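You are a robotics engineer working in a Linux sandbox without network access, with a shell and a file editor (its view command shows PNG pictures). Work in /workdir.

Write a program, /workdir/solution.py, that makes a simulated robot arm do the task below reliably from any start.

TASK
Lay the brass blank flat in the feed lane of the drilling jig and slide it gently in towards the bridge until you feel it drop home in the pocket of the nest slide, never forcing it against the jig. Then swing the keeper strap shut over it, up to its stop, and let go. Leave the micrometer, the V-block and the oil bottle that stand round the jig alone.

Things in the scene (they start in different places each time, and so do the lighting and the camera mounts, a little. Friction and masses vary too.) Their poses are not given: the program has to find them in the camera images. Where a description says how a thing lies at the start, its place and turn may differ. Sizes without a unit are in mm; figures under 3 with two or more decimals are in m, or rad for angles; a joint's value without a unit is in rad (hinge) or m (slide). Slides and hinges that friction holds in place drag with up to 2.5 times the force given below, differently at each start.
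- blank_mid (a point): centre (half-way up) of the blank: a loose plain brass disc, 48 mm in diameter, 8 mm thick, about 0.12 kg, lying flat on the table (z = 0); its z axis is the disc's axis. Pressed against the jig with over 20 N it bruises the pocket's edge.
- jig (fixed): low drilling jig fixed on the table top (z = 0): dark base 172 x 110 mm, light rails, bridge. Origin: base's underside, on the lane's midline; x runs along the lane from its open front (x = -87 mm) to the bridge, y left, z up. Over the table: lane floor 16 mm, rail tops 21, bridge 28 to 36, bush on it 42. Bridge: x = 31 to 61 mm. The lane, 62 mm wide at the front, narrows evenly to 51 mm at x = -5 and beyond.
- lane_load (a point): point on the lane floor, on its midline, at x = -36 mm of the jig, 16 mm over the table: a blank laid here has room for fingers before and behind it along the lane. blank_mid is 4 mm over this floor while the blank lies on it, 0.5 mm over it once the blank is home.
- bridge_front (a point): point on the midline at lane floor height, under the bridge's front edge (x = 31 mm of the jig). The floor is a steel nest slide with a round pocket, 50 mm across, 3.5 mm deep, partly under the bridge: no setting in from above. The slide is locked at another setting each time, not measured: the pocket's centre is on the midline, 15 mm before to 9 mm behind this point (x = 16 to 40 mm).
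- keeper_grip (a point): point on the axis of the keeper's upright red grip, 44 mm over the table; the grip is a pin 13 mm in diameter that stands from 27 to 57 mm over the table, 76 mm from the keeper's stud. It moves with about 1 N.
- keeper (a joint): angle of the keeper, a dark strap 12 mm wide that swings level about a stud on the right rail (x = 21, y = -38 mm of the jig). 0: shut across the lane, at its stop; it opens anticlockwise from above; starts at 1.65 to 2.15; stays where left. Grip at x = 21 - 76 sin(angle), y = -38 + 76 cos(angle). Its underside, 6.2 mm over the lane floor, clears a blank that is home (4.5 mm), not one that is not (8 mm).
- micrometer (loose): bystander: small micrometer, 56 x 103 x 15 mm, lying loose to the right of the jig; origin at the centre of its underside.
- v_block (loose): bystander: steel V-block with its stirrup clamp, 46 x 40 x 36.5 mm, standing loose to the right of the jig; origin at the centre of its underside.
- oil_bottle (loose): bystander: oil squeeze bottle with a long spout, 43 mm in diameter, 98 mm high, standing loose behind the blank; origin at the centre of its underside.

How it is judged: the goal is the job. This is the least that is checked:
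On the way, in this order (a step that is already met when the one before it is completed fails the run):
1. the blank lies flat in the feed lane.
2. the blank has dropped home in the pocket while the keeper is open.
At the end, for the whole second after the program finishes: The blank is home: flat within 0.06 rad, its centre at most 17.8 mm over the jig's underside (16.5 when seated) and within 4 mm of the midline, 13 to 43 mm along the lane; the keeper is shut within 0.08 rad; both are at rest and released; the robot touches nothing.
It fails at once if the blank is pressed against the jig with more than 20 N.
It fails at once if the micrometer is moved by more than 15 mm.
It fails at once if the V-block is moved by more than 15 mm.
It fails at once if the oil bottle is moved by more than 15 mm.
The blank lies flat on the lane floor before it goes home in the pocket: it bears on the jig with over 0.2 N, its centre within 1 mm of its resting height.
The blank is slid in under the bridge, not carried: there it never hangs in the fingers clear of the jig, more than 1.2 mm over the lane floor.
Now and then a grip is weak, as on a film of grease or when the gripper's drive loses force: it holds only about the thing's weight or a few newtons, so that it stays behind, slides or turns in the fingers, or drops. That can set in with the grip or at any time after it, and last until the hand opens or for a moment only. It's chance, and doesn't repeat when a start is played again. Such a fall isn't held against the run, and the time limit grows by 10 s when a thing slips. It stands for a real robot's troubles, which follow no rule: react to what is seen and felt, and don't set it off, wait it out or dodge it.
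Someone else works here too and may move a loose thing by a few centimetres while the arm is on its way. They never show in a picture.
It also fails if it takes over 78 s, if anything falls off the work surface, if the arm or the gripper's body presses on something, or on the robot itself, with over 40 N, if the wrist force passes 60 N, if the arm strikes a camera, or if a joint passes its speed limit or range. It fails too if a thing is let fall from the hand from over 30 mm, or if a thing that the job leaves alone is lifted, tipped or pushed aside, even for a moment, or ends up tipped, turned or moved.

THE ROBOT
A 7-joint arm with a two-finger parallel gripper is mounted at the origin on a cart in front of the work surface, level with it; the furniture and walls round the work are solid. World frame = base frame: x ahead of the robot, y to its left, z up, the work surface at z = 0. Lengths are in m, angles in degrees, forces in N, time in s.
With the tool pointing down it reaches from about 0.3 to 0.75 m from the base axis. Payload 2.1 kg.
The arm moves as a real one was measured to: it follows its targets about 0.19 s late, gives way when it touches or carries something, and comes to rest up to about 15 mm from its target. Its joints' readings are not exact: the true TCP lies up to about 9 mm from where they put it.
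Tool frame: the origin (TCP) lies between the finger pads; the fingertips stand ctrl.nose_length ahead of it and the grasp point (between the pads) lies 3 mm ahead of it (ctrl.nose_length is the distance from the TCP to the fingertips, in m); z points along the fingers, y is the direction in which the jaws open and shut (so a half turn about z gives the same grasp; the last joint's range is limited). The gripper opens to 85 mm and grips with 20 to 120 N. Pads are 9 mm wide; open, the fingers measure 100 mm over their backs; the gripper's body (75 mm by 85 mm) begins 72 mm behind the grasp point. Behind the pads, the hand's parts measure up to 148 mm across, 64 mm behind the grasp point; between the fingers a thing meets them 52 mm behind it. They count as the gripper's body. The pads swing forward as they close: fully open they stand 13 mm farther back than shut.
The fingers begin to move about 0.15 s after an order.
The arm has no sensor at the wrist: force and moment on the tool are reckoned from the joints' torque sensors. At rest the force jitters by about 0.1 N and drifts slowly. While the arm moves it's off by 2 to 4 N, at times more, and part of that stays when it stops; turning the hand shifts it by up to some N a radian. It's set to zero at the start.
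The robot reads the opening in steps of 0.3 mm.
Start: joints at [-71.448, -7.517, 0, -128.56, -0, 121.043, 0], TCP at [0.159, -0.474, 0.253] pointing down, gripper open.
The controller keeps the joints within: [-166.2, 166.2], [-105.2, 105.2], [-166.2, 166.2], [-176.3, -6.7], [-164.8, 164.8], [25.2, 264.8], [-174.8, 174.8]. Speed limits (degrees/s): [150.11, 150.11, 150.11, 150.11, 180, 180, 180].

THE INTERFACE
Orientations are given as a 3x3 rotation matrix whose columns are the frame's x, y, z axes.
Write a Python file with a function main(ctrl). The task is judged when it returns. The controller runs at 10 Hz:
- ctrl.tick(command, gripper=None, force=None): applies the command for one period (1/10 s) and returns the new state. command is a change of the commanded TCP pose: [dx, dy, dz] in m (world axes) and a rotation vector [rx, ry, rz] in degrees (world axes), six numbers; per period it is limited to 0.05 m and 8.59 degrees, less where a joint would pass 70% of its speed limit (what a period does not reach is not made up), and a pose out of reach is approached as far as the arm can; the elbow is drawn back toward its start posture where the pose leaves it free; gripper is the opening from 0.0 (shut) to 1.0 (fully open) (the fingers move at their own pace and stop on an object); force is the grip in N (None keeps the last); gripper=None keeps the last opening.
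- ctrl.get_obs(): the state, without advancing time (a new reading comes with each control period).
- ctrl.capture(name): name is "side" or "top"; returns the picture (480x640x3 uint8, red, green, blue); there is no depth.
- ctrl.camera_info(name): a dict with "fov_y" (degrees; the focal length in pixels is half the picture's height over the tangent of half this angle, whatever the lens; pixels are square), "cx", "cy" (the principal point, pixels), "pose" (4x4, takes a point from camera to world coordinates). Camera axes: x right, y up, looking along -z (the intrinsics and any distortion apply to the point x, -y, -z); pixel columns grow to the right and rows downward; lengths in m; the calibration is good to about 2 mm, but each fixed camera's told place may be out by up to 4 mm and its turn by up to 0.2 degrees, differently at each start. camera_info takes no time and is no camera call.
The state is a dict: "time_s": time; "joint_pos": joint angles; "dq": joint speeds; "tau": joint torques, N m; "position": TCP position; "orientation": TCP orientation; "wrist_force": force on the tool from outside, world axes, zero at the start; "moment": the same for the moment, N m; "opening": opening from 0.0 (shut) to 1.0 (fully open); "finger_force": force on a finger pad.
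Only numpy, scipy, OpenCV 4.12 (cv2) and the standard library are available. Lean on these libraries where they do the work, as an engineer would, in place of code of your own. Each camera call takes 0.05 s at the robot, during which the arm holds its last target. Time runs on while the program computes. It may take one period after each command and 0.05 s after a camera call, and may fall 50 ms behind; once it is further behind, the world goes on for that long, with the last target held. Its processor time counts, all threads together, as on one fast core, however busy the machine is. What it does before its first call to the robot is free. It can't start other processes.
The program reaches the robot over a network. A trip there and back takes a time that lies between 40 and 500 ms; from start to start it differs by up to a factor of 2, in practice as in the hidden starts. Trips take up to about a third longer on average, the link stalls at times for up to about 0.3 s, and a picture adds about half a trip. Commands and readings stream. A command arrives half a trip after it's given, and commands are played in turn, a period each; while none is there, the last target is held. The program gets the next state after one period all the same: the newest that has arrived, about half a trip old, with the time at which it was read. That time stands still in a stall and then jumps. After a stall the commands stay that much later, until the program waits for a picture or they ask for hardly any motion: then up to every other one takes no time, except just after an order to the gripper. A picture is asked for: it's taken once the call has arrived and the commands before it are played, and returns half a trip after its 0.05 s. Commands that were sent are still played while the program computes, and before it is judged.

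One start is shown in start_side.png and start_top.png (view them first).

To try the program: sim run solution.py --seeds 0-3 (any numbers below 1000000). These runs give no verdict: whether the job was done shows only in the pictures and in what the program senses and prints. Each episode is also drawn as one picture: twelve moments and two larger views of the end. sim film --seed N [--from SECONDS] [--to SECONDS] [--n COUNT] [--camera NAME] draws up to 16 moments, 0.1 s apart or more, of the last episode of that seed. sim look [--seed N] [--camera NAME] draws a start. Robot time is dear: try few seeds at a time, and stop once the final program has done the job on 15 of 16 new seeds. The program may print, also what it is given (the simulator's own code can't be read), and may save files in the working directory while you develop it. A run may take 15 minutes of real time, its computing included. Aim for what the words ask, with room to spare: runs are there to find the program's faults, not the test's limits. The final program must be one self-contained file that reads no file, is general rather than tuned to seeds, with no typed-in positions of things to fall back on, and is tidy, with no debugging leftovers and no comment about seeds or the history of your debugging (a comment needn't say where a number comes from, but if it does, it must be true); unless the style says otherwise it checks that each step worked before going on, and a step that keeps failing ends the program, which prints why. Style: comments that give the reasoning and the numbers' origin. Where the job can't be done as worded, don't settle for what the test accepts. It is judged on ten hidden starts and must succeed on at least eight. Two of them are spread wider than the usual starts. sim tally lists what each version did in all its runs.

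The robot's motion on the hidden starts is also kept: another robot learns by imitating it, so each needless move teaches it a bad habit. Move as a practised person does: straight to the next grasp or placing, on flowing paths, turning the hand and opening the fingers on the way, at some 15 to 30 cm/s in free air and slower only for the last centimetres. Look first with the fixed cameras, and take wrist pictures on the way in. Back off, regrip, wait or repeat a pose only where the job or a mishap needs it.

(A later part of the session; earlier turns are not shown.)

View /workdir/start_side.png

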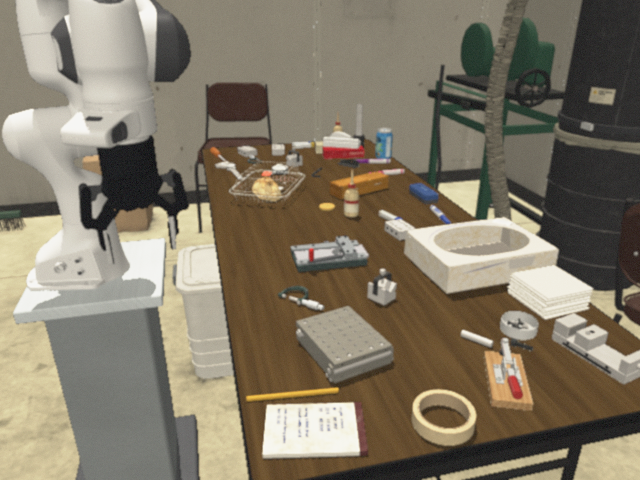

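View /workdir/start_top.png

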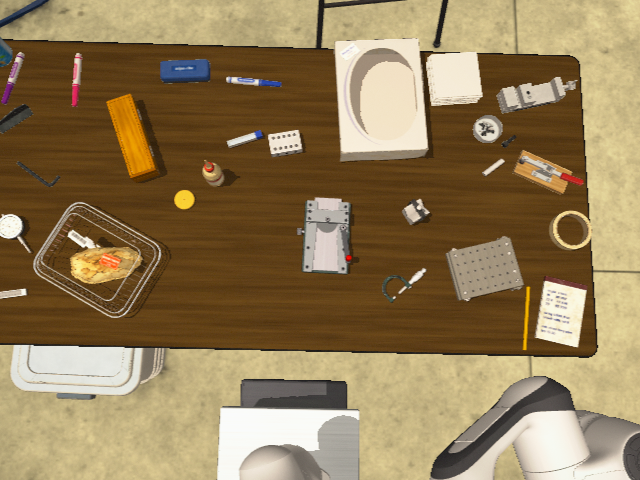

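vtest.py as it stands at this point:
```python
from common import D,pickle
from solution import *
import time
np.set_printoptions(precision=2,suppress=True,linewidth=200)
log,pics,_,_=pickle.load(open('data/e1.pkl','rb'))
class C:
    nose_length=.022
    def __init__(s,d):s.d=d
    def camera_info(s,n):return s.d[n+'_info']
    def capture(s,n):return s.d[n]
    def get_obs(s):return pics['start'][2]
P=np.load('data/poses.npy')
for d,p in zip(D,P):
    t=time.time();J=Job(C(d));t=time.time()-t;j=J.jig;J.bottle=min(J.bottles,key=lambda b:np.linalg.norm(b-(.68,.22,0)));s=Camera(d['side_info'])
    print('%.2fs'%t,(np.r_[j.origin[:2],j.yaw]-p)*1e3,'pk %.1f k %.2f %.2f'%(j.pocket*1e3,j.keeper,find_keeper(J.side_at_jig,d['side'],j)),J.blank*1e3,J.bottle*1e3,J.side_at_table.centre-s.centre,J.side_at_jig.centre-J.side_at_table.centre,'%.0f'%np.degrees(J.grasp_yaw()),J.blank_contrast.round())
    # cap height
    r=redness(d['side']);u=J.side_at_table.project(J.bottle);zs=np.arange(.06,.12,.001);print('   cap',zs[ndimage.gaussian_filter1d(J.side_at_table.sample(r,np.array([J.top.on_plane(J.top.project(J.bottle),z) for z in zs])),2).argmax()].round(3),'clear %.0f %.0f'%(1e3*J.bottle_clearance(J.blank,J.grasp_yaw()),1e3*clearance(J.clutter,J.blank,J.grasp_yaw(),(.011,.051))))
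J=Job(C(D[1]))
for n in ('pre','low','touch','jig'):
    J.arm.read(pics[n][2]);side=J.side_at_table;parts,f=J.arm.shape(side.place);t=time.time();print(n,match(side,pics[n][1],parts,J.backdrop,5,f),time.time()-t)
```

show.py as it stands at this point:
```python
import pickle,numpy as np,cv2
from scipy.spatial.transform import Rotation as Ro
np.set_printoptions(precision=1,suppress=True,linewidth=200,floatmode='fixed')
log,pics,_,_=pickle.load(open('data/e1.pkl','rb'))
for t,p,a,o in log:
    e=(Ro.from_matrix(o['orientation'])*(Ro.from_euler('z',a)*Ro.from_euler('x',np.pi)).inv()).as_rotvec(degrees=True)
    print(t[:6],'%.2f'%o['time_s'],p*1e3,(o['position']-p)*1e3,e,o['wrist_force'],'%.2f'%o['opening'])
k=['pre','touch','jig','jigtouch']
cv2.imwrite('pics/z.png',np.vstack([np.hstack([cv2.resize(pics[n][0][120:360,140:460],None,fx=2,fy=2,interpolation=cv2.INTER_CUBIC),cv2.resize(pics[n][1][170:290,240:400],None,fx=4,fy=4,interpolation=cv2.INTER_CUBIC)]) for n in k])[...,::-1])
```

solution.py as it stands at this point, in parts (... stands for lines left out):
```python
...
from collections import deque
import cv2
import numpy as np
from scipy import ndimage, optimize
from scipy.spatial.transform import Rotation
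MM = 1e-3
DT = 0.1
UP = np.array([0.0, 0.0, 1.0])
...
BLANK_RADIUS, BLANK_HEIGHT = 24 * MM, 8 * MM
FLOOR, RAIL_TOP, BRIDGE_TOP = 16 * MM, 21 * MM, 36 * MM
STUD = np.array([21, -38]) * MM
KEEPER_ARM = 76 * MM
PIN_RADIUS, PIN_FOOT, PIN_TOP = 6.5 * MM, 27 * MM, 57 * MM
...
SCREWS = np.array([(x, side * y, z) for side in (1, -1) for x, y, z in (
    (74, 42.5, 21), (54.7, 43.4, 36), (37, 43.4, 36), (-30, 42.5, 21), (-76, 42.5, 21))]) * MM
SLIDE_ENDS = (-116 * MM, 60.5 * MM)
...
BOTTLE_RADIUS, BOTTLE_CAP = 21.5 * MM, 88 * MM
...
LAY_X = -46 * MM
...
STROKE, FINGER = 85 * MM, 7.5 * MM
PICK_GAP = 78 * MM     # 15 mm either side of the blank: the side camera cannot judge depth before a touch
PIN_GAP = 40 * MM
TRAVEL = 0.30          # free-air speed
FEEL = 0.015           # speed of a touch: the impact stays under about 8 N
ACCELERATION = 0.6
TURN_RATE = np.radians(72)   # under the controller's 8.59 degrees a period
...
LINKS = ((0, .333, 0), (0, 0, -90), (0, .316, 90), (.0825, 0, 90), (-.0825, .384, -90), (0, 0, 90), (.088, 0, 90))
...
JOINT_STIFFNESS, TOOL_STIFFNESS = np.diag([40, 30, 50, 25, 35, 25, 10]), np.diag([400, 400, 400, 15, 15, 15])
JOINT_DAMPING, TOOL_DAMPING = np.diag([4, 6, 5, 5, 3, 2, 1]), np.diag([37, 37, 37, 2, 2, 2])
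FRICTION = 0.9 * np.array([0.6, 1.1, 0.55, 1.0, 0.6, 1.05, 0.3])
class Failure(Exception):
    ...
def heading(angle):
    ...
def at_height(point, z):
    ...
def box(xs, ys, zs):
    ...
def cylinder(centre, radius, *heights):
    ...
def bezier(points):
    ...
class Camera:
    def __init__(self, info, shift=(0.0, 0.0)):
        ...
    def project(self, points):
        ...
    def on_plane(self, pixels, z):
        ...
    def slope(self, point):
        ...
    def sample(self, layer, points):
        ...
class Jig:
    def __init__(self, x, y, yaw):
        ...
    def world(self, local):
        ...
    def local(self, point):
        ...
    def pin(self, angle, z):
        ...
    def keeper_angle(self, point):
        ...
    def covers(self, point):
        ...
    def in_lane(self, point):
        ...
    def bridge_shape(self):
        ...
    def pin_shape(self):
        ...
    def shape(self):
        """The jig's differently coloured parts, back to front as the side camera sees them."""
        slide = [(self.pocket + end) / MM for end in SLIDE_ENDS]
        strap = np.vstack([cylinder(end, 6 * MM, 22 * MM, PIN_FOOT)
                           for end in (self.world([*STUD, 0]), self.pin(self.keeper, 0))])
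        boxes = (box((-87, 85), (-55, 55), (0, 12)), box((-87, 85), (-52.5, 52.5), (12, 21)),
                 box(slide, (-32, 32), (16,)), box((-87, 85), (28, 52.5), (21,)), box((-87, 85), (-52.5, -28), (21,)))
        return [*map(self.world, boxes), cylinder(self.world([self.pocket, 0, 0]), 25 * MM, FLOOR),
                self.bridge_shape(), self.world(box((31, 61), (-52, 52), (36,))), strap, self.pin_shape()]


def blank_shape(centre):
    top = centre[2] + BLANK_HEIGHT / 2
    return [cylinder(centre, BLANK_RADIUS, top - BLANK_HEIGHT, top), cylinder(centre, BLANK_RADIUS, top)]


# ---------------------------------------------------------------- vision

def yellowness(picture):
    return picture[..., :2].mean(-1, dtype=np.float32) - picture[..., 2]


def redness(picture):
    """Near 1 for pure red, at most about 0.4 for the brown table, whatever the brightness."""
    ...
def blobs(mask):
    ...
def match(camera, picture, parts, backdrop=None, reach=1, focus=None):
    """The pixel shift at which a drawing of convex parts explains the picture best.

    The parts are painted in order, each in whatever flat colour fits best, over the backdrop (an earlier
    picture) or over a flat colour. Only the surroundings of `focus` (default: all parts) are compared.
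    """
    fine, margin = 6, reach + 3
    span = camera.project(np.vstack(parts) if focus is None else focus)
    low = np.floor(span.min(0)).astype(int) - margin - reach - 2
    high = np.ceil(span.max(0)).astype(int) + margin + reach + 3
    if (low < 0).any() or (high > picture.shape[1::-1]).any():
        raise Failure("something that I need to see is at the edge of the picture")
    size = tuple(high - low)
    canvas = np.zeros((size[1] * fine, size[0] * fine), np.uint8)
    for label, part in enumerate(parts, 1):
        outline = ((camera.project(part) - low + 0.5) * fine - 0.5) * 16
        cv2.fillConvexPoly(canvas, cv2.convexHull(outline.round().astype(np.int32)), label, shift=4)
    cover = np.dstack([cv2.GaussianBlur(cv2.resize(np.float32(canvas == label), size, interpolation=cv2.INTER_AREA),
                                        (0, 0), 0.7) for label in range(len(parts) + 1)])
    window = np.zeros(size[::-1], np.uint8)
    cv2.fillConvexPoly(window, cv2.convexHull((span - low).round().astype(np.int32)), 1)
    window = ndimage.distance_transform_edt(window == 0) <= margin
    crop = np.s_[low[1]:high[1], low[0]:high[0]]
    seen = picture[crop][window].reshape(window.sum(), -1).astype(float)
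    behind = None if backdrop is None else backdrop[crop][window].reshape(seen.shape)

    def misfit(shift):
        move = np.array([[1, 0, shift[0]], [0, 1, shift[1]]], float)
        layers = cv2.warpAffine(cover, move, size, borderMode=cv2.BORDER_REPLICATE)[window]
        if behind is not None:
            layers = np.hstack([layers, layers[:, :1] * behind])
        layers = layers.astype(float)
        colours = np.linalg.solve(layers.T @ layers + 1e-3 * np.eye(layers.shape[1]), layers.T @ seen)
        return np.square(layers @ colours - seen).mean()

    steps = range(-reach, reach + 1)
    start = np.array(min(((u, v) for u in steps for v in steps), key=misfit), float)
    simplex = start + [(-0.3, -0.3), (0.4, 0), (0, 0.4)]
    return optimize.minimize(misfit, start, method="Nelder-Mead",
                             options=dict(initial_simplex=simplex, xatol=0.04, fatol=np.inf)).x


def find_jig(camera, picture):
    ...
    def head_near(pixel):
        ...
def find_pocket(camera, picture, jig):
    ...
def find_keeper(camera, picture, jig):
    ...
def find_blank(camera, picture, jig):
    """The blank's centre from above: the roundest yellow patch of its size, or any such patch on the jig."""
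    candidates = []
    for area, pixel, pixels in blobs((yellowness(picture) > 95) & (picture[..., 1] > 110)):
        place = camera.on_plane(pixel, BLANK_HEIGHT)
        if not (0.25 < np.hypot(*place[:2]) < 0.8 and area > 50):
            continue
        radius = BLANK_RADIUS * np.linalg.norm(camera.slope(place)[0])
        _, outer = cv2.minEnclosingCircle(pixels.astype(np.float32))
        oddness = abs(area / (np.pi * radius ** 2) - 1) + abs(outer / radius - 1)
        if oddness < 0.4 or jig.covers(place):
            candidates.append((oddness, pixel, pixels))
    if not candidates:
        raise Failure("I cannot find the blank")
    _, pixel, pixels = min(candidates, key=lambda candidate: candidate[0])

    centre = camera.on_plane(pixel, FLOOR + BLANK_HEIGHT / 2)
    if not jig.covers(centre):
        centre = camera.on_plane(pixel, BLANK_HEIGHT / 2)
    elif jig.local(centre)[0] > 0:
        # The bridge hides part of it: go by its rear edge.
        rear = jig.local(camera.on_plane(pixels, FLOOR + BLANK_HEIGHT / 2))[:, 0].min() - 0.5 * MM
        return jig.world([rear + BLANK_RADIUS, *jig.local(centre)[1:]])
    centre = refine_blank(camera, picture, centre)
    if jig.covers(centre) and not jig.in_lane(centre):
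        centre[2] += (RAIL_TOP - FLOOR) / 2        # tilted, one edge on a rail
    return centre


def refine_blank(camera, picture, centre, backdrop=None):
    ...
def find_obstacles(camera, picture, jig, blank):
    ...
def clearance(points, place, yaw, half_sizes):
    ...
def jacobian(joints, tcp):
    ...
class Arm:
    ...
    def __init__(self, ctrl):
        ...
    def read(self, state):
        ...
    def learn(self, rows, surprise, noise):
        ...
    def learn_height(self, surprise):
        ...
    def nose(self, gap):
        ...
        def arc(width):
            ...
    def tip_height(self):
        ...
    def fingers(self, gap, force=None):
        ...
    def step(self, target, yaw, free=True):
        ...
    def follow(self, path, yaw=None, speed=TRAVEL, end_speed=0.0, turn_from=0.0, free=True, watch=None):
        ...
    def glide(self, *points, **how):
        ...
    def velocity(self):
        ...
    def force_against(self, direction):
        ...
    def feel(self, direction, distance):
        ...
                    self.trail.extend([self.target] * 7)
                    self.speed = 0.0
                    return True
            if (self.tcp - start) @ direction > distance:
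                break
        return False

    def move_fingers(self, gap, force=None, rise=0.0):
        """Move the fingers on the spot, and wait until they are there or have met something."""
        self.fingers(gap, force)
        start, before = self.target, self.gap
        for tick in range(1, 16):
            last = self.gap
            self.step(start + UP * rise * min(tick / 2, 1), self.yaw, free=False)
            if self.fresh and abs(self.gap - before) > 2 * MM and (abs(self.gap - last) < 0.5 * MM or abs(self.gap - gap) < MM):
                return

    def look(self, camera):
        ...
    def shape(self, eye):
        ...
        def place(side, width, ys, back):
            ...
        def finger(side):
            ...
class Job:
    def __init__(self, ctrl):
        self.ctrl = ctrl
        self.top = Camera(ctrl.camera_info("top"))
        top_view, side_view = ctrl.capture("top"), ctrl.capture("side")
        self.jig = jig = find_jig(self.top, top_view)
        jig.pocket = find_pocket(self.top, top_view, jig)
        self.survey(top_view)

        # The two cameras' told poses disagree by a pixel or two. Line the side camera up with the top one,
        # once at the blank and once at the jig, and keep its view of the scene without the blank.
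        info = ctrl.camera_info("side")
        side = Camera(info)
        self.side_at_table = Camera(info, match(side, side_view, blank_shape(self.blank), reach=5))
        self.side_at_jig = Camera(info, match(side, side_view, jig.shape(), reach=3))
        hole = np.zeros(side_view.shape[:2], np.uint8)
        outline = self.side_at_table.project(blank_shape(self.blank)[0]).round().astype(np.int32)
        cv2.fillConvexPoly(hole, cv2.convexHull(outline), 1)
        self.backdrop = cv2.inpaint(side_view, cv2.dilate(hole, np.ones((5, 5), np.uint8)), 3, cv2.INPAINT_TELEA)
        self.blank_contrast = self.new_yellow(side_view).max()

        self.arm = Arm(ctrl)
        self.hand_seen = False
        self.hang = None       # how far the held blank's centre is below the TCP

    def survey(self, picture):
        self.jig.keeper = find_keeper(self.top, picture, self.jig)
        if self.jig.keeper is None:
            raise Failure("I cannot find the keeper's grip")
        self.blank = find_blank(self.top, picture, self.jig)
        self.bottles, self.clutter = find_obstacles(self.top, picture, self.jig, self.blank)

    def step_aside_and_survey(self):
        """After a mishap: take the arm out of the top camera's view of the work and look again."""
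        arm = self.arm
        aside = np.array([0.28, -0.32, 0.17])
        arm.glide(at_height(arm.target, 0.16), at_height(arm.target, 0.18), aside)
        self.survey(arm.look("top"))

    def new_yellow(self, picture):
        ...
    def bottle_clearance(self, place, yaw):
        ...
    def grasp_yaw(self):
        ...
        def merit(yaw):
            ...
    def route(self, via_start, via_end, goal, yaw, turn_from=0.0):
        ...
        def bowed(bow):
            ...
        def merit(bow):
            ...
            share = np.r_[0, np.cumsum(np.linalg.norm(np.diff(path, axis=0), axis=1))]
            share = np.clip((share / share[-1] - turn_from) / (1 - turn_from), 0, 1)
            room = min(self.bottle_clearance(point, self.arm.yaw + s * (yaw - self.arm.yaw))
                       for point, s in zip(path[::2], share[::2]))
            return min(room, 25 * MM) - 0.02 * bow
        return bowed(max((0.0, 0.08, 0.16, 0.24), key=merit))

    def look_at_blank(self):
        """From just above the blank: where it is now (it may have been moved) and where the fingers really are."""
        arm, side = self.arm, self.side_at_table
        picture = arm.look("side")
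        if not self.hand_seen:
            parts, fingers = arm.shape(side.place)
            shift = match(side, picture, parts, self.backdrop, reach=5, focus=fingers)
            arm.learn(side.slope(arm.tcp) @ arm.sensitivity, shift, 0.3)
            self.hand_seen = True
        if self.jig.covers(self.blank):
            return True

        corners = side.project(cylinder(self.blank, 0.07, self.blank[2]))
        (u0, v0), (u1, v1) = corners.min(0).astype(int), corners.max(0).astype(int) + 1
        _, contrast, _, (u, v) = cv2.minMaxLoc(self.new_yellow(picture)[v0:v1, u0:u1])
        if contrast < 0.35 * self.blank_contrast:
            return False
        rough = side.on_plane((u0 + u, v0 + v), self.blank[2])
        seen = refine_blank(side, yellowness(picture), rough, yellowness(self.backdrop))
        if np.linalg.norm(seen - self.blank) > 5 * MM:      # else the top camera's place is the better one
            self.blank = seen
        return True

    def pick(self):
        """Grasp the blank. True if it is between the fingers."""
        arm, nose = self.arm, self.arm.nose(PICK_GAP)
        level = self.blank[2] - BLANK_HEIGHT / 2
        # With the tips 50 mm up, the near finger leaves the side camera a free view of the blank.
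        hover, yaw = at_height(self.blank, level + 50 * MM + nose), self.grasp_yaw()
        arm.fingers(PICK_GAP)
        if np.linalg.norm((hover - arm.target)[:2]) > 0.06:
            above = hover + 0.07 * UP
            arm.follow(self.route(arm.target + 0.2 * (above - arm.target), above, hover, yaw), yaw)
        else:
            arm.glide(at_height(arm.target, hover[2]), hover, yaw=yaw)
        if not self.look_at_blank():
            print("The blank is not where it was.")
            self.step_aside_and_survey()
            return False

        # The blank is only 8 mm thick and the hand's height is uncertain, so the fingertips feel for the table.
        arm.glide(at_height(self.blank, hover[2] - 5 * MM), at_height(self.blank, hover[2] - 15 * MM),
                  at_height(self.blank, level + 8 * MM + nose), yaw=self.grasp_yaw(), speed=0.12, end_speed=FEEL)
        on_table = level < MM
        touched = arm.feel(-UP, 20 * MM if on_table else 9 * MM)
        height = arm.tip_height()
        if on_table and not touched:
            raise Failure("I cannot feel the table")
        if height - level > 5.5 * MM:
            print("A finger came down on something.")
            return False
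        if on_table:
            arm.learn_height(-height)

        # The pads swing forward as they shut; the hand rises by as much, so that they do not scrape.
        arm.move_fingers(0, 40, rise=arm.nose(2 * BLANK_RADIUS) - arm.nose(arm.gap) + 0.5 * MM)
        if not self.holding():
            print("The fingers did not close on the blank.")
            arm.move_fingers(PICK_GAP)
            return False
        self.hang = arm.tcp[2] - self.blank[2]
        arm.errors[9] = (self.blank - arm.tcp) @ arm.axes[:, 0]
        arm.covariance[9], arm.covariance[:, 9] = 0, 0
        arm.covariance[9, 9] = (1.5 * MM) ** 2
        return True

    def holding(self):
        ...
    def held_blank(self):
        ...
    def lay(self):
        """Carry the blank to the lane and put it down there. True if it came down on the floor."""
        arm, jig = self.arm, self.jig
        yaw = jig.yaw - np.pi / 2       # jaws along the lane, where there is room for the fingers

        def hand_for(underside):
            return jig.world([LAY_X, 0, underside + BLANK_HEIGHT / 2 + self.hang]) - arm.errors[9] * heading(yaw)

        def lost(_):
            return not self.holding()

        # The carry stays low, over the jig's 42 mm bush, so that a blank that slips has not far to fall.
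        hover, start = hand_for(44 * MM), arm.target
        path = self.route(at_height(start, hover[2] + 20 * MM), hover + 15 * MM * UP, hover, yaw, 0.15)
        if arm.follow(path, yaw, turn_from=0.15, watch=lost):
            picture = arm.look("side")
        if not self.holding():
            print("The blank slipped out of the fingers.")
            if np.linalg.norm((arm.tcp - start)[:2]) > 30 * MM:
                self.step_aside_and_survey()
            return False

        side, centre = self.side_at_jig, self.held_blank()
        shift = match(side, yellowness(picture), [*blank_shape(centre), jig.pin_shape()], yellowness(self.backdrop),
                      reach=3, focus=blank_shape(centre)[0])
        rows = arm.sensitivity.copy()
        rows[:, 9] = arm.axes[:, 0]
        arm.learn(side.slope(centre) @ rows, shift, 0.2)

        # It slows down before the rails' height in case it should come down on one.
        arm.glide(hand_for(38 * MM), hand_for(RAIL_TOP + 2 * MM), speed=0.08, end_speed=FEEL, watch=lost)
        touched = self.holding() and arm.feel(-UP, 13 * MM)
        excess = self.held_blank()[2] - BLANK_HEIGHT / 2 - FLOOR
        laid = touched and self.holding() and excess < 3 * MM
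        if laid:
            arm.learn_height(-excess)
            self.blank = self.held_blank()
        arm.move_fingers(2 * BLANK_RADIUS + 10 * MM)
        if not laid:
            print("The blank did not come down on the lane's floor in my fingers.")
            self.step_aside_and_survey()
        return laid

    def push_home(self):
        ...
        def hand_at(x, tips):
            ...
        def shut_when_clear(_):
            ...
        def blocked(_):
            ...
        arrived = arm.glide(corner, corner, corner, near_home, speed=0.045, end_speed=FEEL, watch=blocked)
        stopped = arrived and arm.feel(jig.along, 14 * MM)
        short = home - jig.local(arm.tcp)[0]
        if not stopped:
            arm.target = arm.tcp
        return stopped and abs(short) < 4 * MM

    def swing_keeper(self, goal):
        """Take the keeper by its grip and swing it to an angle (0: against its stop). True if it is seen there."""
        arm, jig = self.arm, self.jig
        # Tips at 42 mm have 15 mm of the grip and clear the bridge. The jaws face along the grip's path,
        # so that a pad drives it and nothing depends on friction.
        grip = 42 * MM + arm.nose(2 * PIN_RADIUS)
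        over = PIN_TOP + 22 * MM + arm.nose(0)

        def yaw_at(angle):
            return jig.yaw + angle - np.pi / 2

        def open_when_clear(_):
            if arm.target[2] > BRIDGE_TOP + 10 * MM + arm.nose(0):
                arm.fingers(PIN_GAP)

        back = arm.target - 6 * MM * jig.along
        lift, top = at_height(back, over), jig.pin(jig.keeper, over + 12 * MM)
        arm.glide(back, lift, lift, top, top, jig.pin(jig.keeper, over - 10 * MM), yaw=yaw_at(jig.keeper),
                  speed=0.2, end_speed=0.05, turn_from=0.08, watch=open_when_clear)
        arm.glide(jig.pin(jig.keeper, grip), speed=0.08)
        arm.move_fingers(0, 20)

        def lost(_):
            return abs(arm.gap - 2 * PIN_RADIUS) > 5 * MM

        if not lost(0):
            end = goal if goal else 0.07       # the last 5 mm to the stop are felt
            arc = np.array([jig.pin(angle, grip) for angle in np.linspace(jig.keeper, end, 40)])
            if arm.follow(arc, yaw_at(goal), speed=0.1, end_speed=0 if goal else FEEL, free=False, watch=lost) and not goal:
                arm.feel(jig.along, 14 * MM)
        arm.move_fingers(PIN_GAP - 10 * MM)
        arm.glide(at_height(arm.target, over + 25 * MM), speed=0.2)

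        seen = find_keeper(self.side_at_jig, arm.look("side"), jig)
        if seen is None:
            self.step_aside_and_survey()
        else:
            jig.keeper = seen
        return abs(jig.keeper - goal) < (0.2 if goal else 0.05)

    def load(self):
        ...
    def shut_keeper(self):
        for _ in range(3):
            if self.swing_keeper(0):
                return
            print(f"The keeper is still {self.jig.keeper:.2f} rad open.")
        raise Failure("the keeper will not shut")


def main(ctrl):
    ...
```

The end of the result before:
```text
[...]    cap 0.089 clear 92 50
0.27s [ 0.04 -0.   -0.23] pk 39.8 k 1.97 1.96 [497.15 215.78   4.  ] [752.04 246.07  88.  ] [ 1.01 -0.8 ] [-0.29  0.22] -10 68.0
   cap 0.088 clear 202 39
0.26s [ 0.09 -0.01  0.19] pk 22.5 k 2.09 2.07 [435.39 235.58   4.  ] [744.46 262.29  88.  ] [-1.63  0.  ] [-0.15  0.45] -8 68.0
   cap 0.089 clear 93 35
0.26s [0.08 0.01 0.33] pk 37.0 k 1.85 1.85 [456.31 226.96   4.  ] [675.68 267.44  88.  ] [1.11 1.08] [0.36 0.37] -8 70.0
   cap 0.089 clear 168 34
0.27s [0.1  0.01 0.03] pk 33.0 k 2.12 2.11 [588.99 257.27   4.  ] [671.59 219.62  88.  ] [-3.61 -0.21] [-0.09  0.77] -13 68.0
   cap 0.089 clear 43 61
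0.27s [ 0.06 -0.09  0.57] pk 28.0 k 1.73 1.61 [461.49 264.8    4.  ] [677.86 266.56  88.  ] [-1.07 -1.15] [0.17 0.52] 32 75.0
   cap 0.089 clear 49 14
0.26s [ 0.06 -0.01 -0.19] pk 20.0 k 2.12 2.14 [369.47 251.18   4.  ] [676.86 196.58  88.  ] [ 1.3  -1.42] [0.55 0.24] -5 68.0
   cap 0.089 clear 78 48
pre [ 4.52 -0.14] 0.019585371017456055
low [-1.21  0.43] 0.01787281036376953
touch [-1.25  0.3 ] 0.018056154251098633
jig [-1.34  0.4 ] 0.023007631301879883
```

```bash
cd /workdir; cat > dbg.py <<'E'
import solution as S, numpy as np, cv2, inspect
src=inspect.getsource(S.match)
src=src.replace("        return np.square(layers @ colours - seen).mean()","        LAST[:]=[window,seen,layers@colours,colours]\n        return np.square(layers @ colours - seen).mean()").replace("    return optimize.minimize(","    x=optimize.minimize(")+"    misfit(x);ALL.append(list(LAST));return x\n"
S.LAST=[];S.ALL=[];exec(src,S.__dict__)
def tile(k=-1,z=6,W=620):
    w,a,b,_=S.ALL[k];o=[]
    for v in (a,b,128+3*(a-b)):
        im=np.zeros(w.shape+(3,));im[w]=v;ys,xs=np.where(w);o.append(im[ys.min():ys.max()+1,xs.min():xs.max()+1])
    im=np.hstack(o).clip(0,255).astype(np.uint8);im=cv2.resize(im,None,fx=z,fy=z,interpolation=cv2.INTER_NEAREST)
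    return im
def save(t,cols=1):
    H=max(i.shape[0] for i in t);W=max(i.shape[1] for i in t);t=[np.pad(i,((0,H-i.shape[0]),(0,W-i.shape[1]),(0,0))) for i in t]
    while len(t)%cols:t.append(t[0]*0)
    cv2.imwrite('pics/z.png',np.vstack([np.hstack(t[i:i+cols]) for i in range(0,len(t),cols)])[...,::-1])
E
cat > v2.py <<'E'
import dbg
exec(open('vtest.py').read().split("P=np.load")[0])
t=[]
for k in (1,4):
    J=Job(C(D[k]));t+=[dbg.tile(-1,6),dbg.tile(-2,10)]
J=Job(C(D[1]))
for n in ('low','jig'):
    J.arm.read(pics[n][2]);side=J.side_at_table;parts,f=J.arm.shape(side.place);dbg.S.match(side,pics[n][1],parts,J.backdrop,5,f);t.append(dbg.tile(-1,8))
dbg.save(t)
E
python3 v2.py
```

View /workdir/pics/z.png

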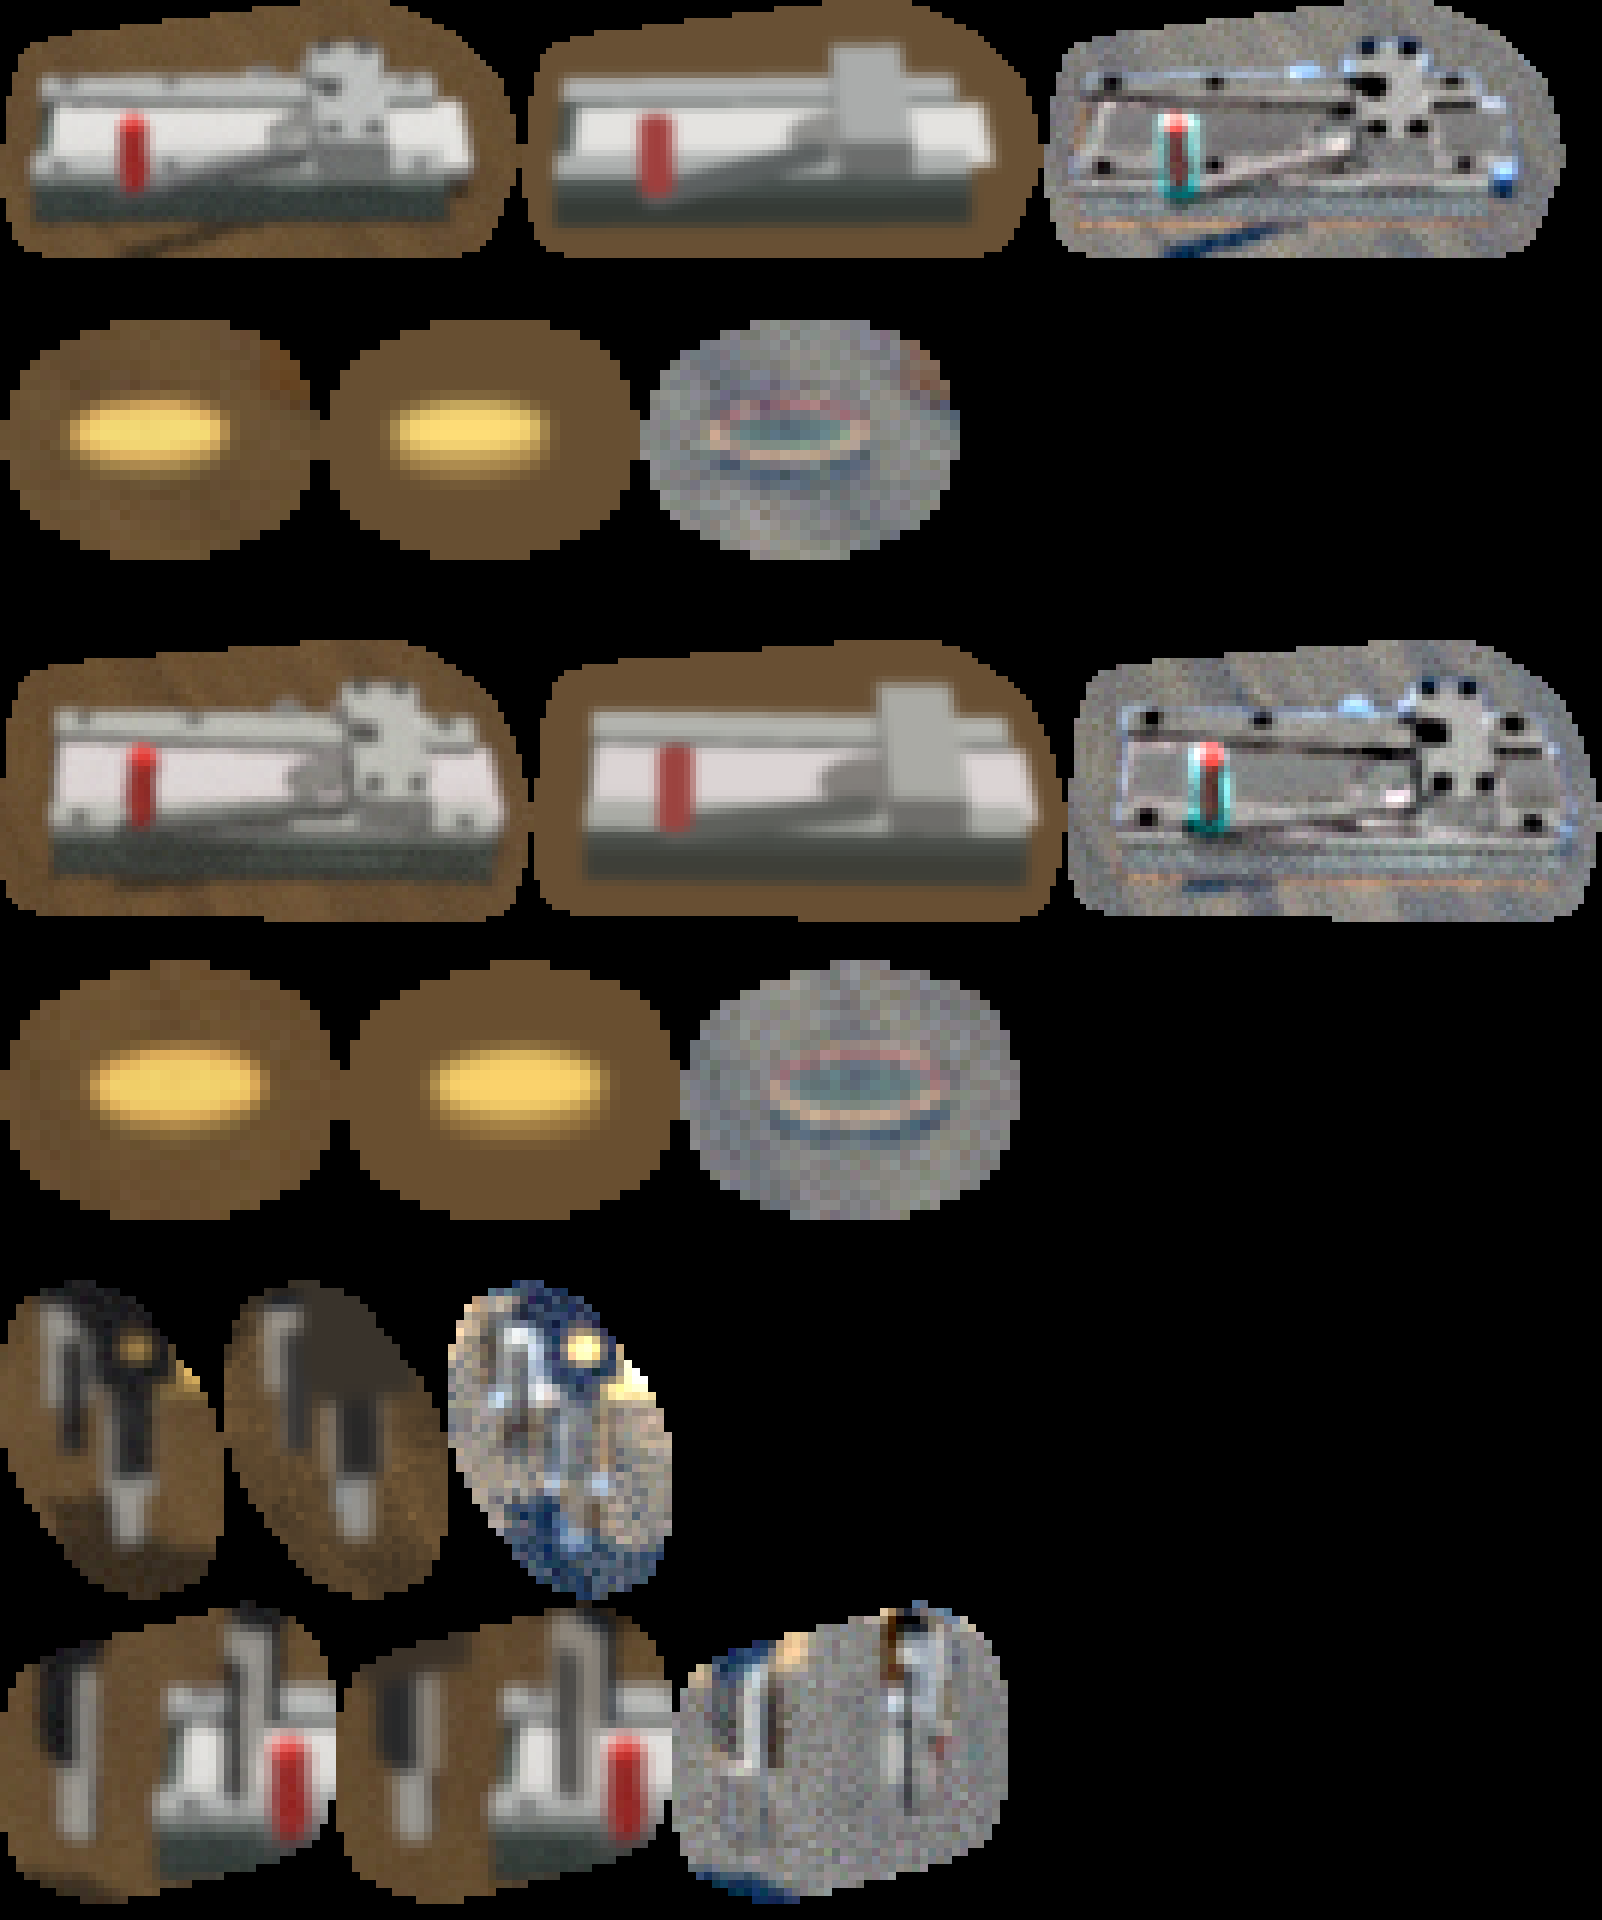

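```bash
cd /workdir; python3 - <<'E'
s=open('solution.py').read()
s=s.replace('''def yellowness(picture):''','''def linear(picture):
    """Light intensity. The lens blurs light, not pixel values, so only here do edges lie where they should."""
    return (255 * (np.arange(256, dtype=np.float32) / 255) ** 2.2)[picture]


def yellowness(picture):''')
s=s.replace('top_view, side_view = ctrl.capture("top"), ctrl.capture("side")','top_view, side_view = ctrl.capture("top"), ctrl.capture("side")\n        self.first_view = linear(side_view)')
s=s.replace("match(side, side_view,","match(side, self.first_view,")
s=s.replace("self.backdrop = cv2.inpaint(side_view, cv2.dilate(hole, np.ones((5, 5), np.uint8)), 3, cv2.INPAINT_TELEA)","self.backdrop = linear(cv2.inpaint(side_view, cv2.dilate(hole, np.ones((5, 5), np.uint8)), 3, cv2.INPAINT_TELEA))")
s=s.replace("self.new_yellow(side_view)","self.new_yellow(self.first_view)")
s=s.replace('''        picture = arm.look("side")
        if not self.hand_seen''','''        picture = linear(arm.look("side"))
        if not self.hand_seen''').replace('''            picture = arm.look("side")''','''            picture = linear(arm.look("side"))''')
s=s.replace("centre = refine_blank(camera, picture, centre)","centre = refine_blank(camera, linear(picture), centre)")
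s=s.replace("box(slide, (-32, 32), (16,)), box((-87, 85), (28, 52.5), (21,)), box((-87, 85), (-52.5, -28), (21,)))\n        return [*map(self.world, boxes),","""box(slide, (-32, 32), (16,)), rail(1, 16, 21), rail(1, 21), rail(-1, 21))
        return [*map(self.world, boxes),""")
s=s.replace("        slide = [(self.pocket","""        def rail(side, *heights):
            outline = ((-87, 31), (-5, 25.5), (85, 25.5), (85, 52.5), (-87, 52.5))
            return np.array([(x, side * y, z) for x, y in outline for z in heights]) * MM

        slide = [(self.pocket""")
s=s.replace("box(slide, (-32, 32), (16,)), rail(1, 16, 21), rail(1, 21),","box(slide, (-32, 32), (16,)), rail(1, 16, 21), rail(1, 21),")
open('solution.py','w').write(s)
for f in ('vtest.py','v2.py'):
    s=open(f).read().replace("pics[n][1],parts,J.backdrop","linear(pics[n][1]),parts,J.first_view");open(f,'w').write(s)
E
OMP_NUM_THREADS=1 python3 vtest.py | grep -v cap; python3 v2.py
```

View /workdir/pics/z.png

```text
0.26s [0.07 0.01 0.15] pk 23.5 k 1.87 1.87 [536.44 153.34   4.  ] [716.5  206.69  88.  ] [2.66 1.38] [0.43 0.33] -12 116.0
0.25s [ 0.08 -0.02  0.06] pk 35.5 k 2.11 2.11 [625.91 343.65   4.  ] [684.88 213.17  88.  ] [-1.38  0.38] [-0.33  0.35] -14 123.0
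0.25s [ 0.06 -0.    0.05] pk 30.5 k 2.02 2.01 [449.17 222.03   4.  ] [718.25 225.98  88.  ] [-1.63 -1.09] [-0.13  0.47] -8 135.0
0.24s [ 0.09 -0.    0.04] pk 17.5 k 1.88 1.86 [374.33 228.35   4.  ] [740.9 214.5  88. ] [1.04 1.06] [-0.34 -0.12] -6 120.0
0.24s [ 0.04 -0.01 -0.03] pk 30.5 k 1.84 1.82 [456.11 189.08   4.  ] [702.68 192.8   88.  ] [0.63 0.25] [0.99 0.47] -9 130.0
0.24s [ 0.04 -0.02  0.07] pk 17.2 k 1.85 1.82 [572.87 261.63   4.  ] [692.54 170.47  88.  ] [-0.62 -0.96] [0.18 0.21] -12 136.0
0.24s [ 0.04 -0.   -0.23] pk 39.8 k 1.97 1.97 [496.9  215.64   4.  ] [752.04 246.07  88.  ] [ 1.03 -0.63] [-0.42 -0.08] -10 119.0
0.25s [ 0.09 -0.01  0.19] pk 22.5 k 2.09 2.07 [435.26 235.06   4.  ] [744.46 262.29  88.  ] [-1.62  0.11] [-0.17  0.17] -8 138.0
0.25s [0.08 0.01 0.33] pk 37.0 k 1.85 1.85 [456.12 226.84   4.  ] [675.68 267.44  88.  ] [1.15 1.2 ] [0.21 0.07] -8 120.0
0.25s [0.1  0.01 0.03] pk 33.0 k 2.12 2.11 [588.9 257.3   4. ] [671.59 219.62  88.  ] [-3.61 -0.06] [-0.17  0.44] -13 118.0
0.25s [ 0.06 -0.09  0.57] pk 28.0 k 1.73 1.62 [461.36 264.28   4.  ] [677.86 266.56  88.  ] [-1.06 -1.03] [0.15 0.27] 32 123.0
0.25s [ 0.06 -0.01 -0.19] pk 20.0 k 2.12 2.13 [369.52 251.24   4.  ] [676.86 196.58  88.  ] [ 1.31 -1.19] [ 0.56 -0.01] -5 104.0
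pre [-1.28  0.37] 0.01874399185180664
low [-1.41  0.37] 0.01729893684387207
touch [-1.31  0.31] 0.01705145835876465
jig [-1.38  0.47] 0.021660566329956055
```

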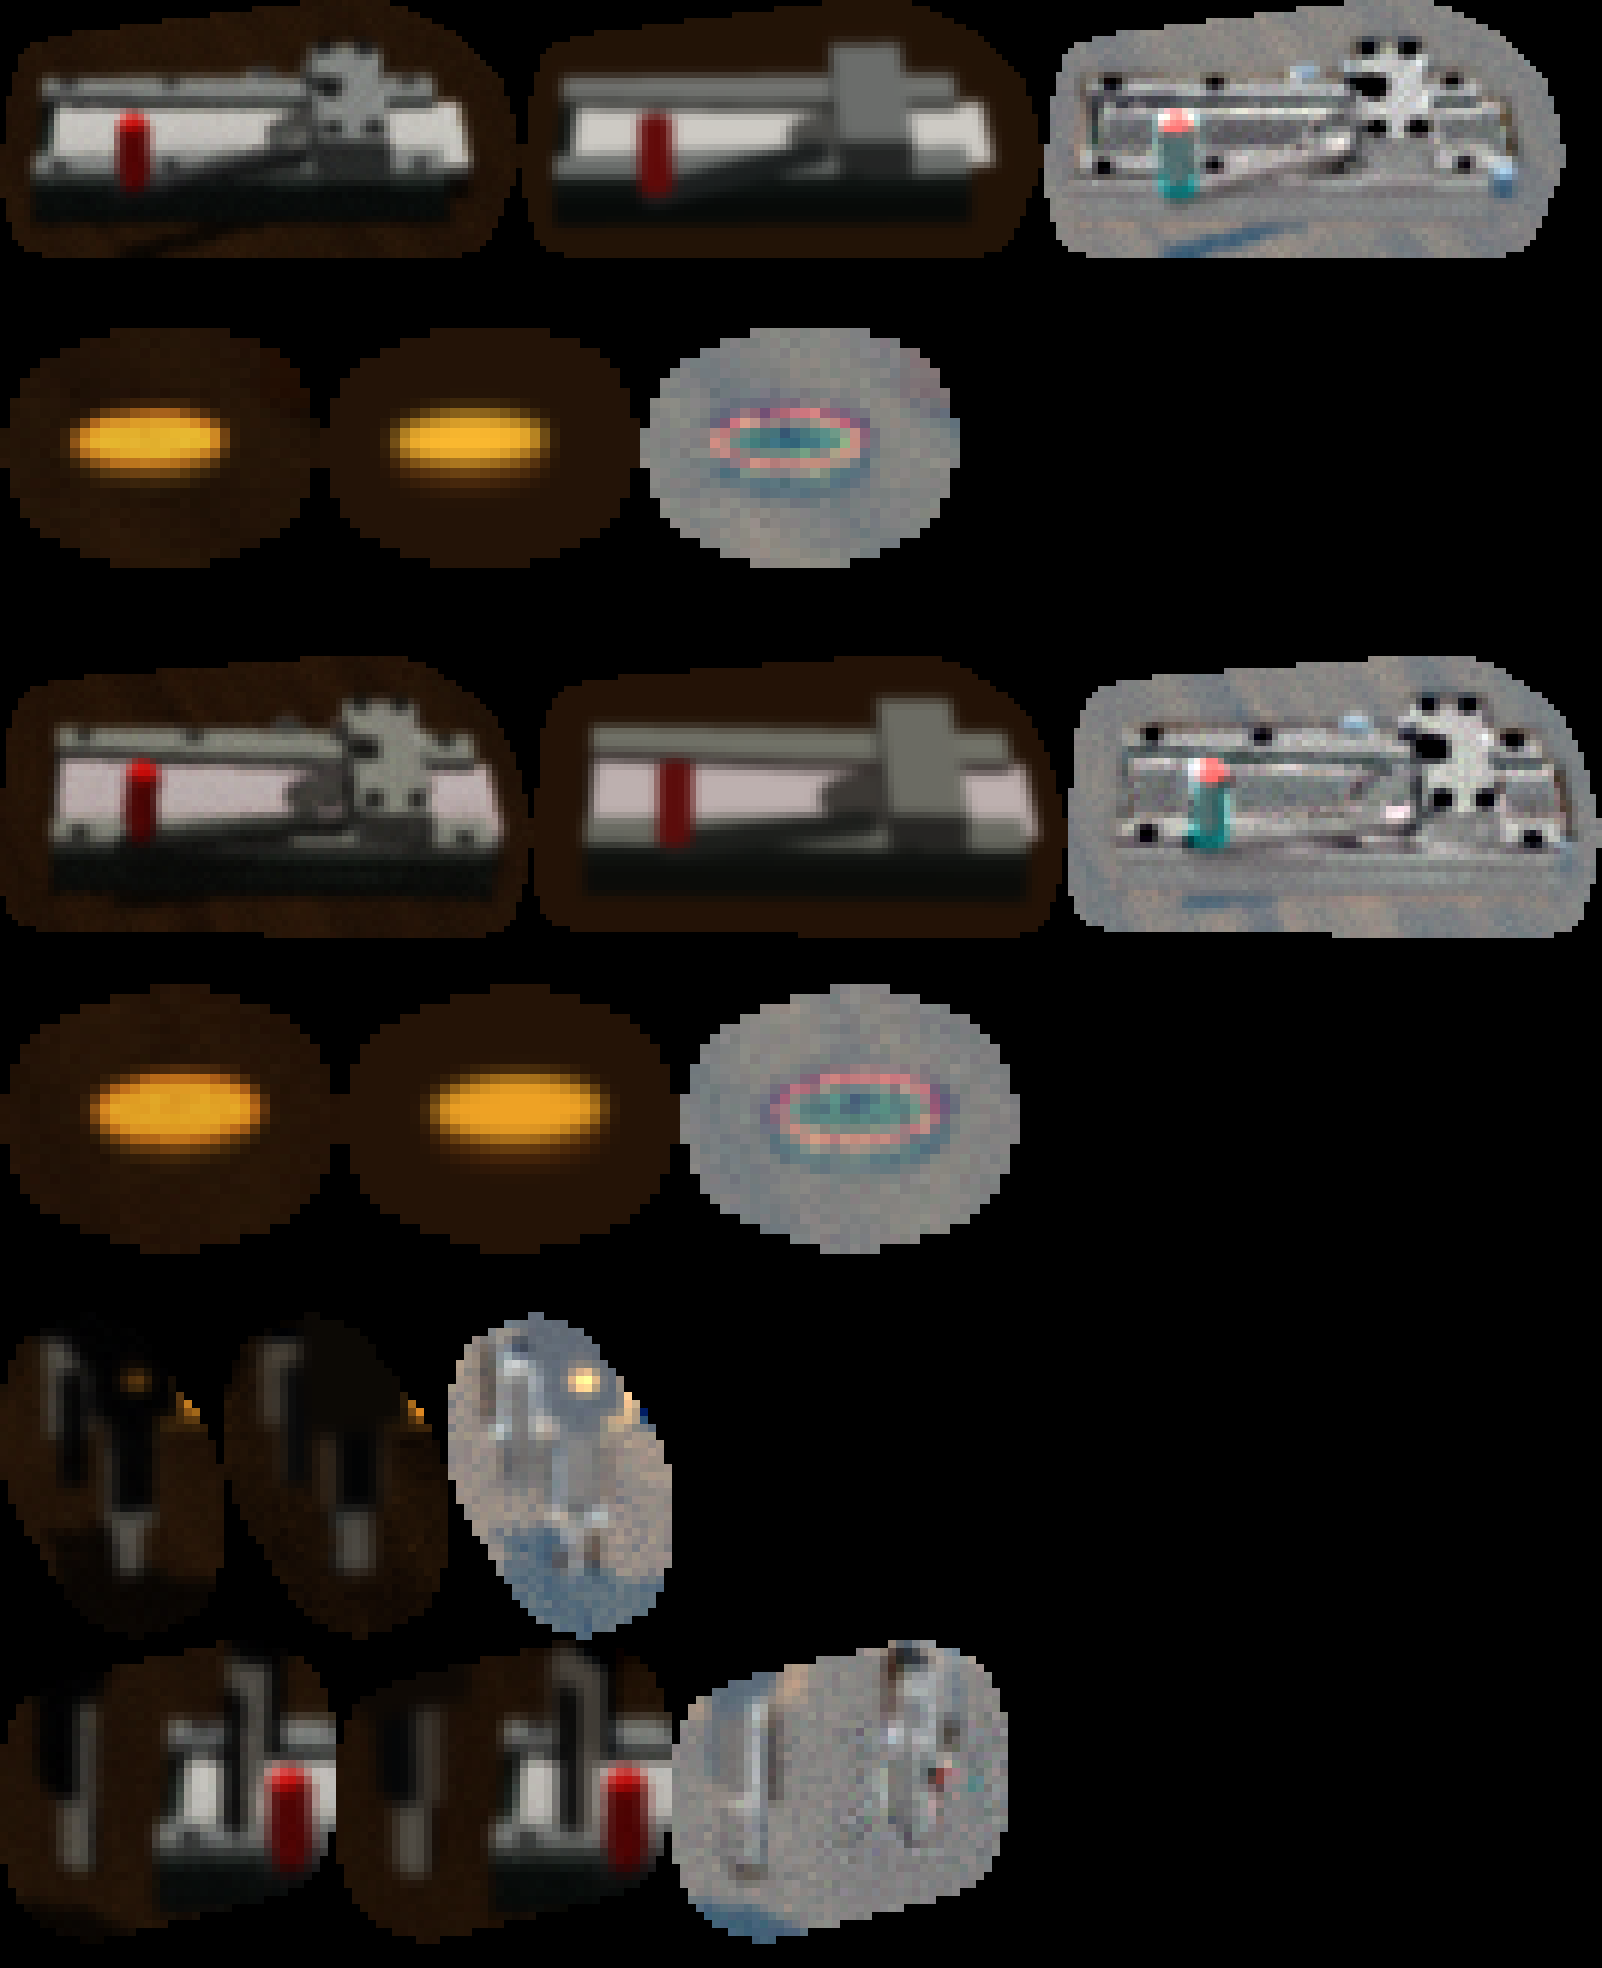

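```bash
cd /workdir; sed -i 's/(0, 0), 0.7) for label/(0, 0), 0.6) for label/; s/shift = match(side, picture, parts, self.backdrop, reach=5, focus=fingers)/shift = match(side, picture[..., 2], parts, self.first_view[..., 2], reach=5, focus=fingers)/' solution.py
cat > wrap.py <<'E'

# ---- development wrapper
import pickle as _pk
_main=main
def main(ctrl):
    np.set_printoptions(precision=1,suppress=True,linewidth=200)
    L=dict(ticks=[],pics=[],info={n:ctrl.camera_info(n) for n in('top','side')},jobs=[]);JJ=[]
    class P:
        nose_length=ctrl.nose_length
        camera_info=staticmethod(ctrl.camera_info);get_obs=staticmethod(ctrl.get_obs)
        def capture(s,n):
            im=ctrl.capture(n);L['pics'].append((n,im,ctrl.get_obs()));return im
        def tick(s,c,gripper=None,force=None):
            o=ctrl.tick(c,gripper=gripper,force=force);J=JJ[0];a=J.arm
            L['ticks'].append((ST[-1],o,a.target.copy(),a.offset.copy(),a.trim.copy(),a.yaw));return o
    ST=['']
    def hook(cls,name,show):
        f=getattr(cls,name)
        def g(self,*a,**k):
            if cls is Job and not JJ:JJ.append(self)
            ST.append(name);r=f(self,*a,**k);ST.pop()
            J=JJ[0];m=J.arm
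            if show:print('%5.1f'%m.state['time_s'],name,r,show(J,m,a))
            if name=='lay' and r and TRUTH:
                b=J.jig.local(J.blank);J.step_aside_and_survey();print('   TRUTH blank',J.jig.local(J.blank)*1e3,'believed',b*1e3)
            return r
        setattr(cls,name,g)
    hook(Job,'look_at_blank',lambda J,m,a:'blank %s'%(J.blank*1e3))
    hook(Job,'pick',lambda J,m,a:'gap %.1f tips %.1f inhand %.1f along %.1f yaw %.0f'%(m.gap*1e3,m.tip_height()*1e3,m.errors[9]*1e3,1e3*(J.blank-m.tcp)@m.axes[:,1],np.degrees(m.yaw)))
    hook(Job,'lay',lambda J,m,a:'blank %s inhand %.1f'%(J.jig.local(J.blank)*1e3,m.errors[9]*1e3))
    hook(Job,'push_home',lambda J,m,a:'tcp %s tips %.1f short %.1f'%(J.jig.local(m.tcp)*1e3,m.tip_height()*1e3-16,(J.jig.pocket-J.jig.local(m.tcp)[0])*1e3-30.5))
    hook(Job,'swing_keeper',lambda J,m,a:'angle %.3f tcp %s'%(J.jig.keeper,J.jig.local(m.tcp)*1e3))
    hook(Job,'step_aside_and_survey',lambda J,m,a:'blank %s local %s'%(J.blank*1e3,J.jig.local(J.blank)*1e3))
    hook(Arm,'learn',lambda J,m,a:'surprise %s offset %s'%(np.round(np.array(a[1])*(1e3 if np.ndim(a[1])==0 else 1),2).tolist(),m.offset*1e3))
    for n in('feel','move_fingers','look'):hook(Arm,n,None)
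    try:
        _main(P())
        if JJ and FINAL:
            J=JJ[0];J.step_aside_and_survey();print('   FINAL pocket %.1f keeper %.3f'%(J.jig.pocket*1e3,J.jig.keeper))
    finally:
        if JJ:j=JJ[0].jig;L['jig']=(j.origin,j.yaw,j.pocket)
        n='data/r%d.pkl'%(abs(L['info']['top']['pose'][0,3])*1e7%1e5);_pk.dump(L,open(n,'wb'));print(n)
E
mk(){ (cat solution.py; echo "TRUTH=$1;FINAL=$2"; cat wrap.py) > dev.py; }; declare -f mk > mk.sh; mk 0 1; sim run dev.py --seeds 0
```

```text
seed 0: stopped at 34.23 s: the program stopped with an error, or used up its computing time (34.23 s, 0.38 s of it while the program computed)
  peaks (forces smoothed over 0.04 s; joint_speed as a share of its limit): {'wrist_N': 11.7, 'joint_speed': 0.44}
  printed:
    Traceback (most recent call last):
      File "/workdir/dev.py", line 890, in main
        J=JJ[0];J.step_aside_and_survey();print('   FINAL pocket %.1f keeper %.3f'%(J.jig.pocket*1e3,J.jig.keeper))
                ~~~~~~~~~~~~~~~~~~~~~~~^^
      File "/workdir/dev.py", line 872, in g
        ST.append(name);r=f(self,*a,**k);ST.pop()
                          ~^^^^^^^^^^^^^
      File "/workdir/dev.py", line 591, in step_aside_and_survey
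        self.survey(arm.look("top"))
        ~~~~~~~~~~~^^^^^^^^^^^^^^^^^
      File "/workdir/dev.py", line 583, in survey
        self.blank = find_blank(self.top, picture, self.jig)
                     ~~~~~~~~~~^^^^^^^^^^^^^^^^^^^^^^^^^^^^^
      File "/workdir/dev.py", line 314, in find_blank
        raise Failure("I cannot find the blank")
    program.Failure: I cannot find the blank
      5.1 learn None surprise [-1.78, 0.31] offset [-5.   2.5 -1.2]
      5.1 look_at_blank False blank [625.9 343.6   4. ]
    The blank is not where it was.
      9.0 step_aside_and_survey None blank [625.9 343.7   4. ] local [-88.5 358.6   4. ]
      9.0 pick False gap 78.2 tips 158.0 inhand 0.0 along -730.4 yaw -14
     12.8 look_at_blank True blank [625.9 343.7   4. ]
     14.2 learn None surprise -2.54 offset [-4.3  6.3 -3.7]
     14.9 pick True gap 44.6 tips 0.3 inhand -0.7 along 5.1 yaw -14
     17.6 learn None surprise [0.05, -0.35] offset [-1.7  7.9 -3.2]
     18.4 learn None surprise -0.66 offset [-1.7  8.8 -3.5]
     18.9 lay True blank [-47.2   0.6  20.3] inhand -1.3
     22.9 push_home True tcp [ 6.3  0.5 39.9] tips 1.7 short -1.3
     31.4 swing_keeper True angle 0.001 tcp [ 21.9  34.2 127.4]
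    The blank is home and the keeper is shut.
    data/r70648.pkl
seed 0 drawn, picture: /workdir/pics/film_14_0.png
1 run
```

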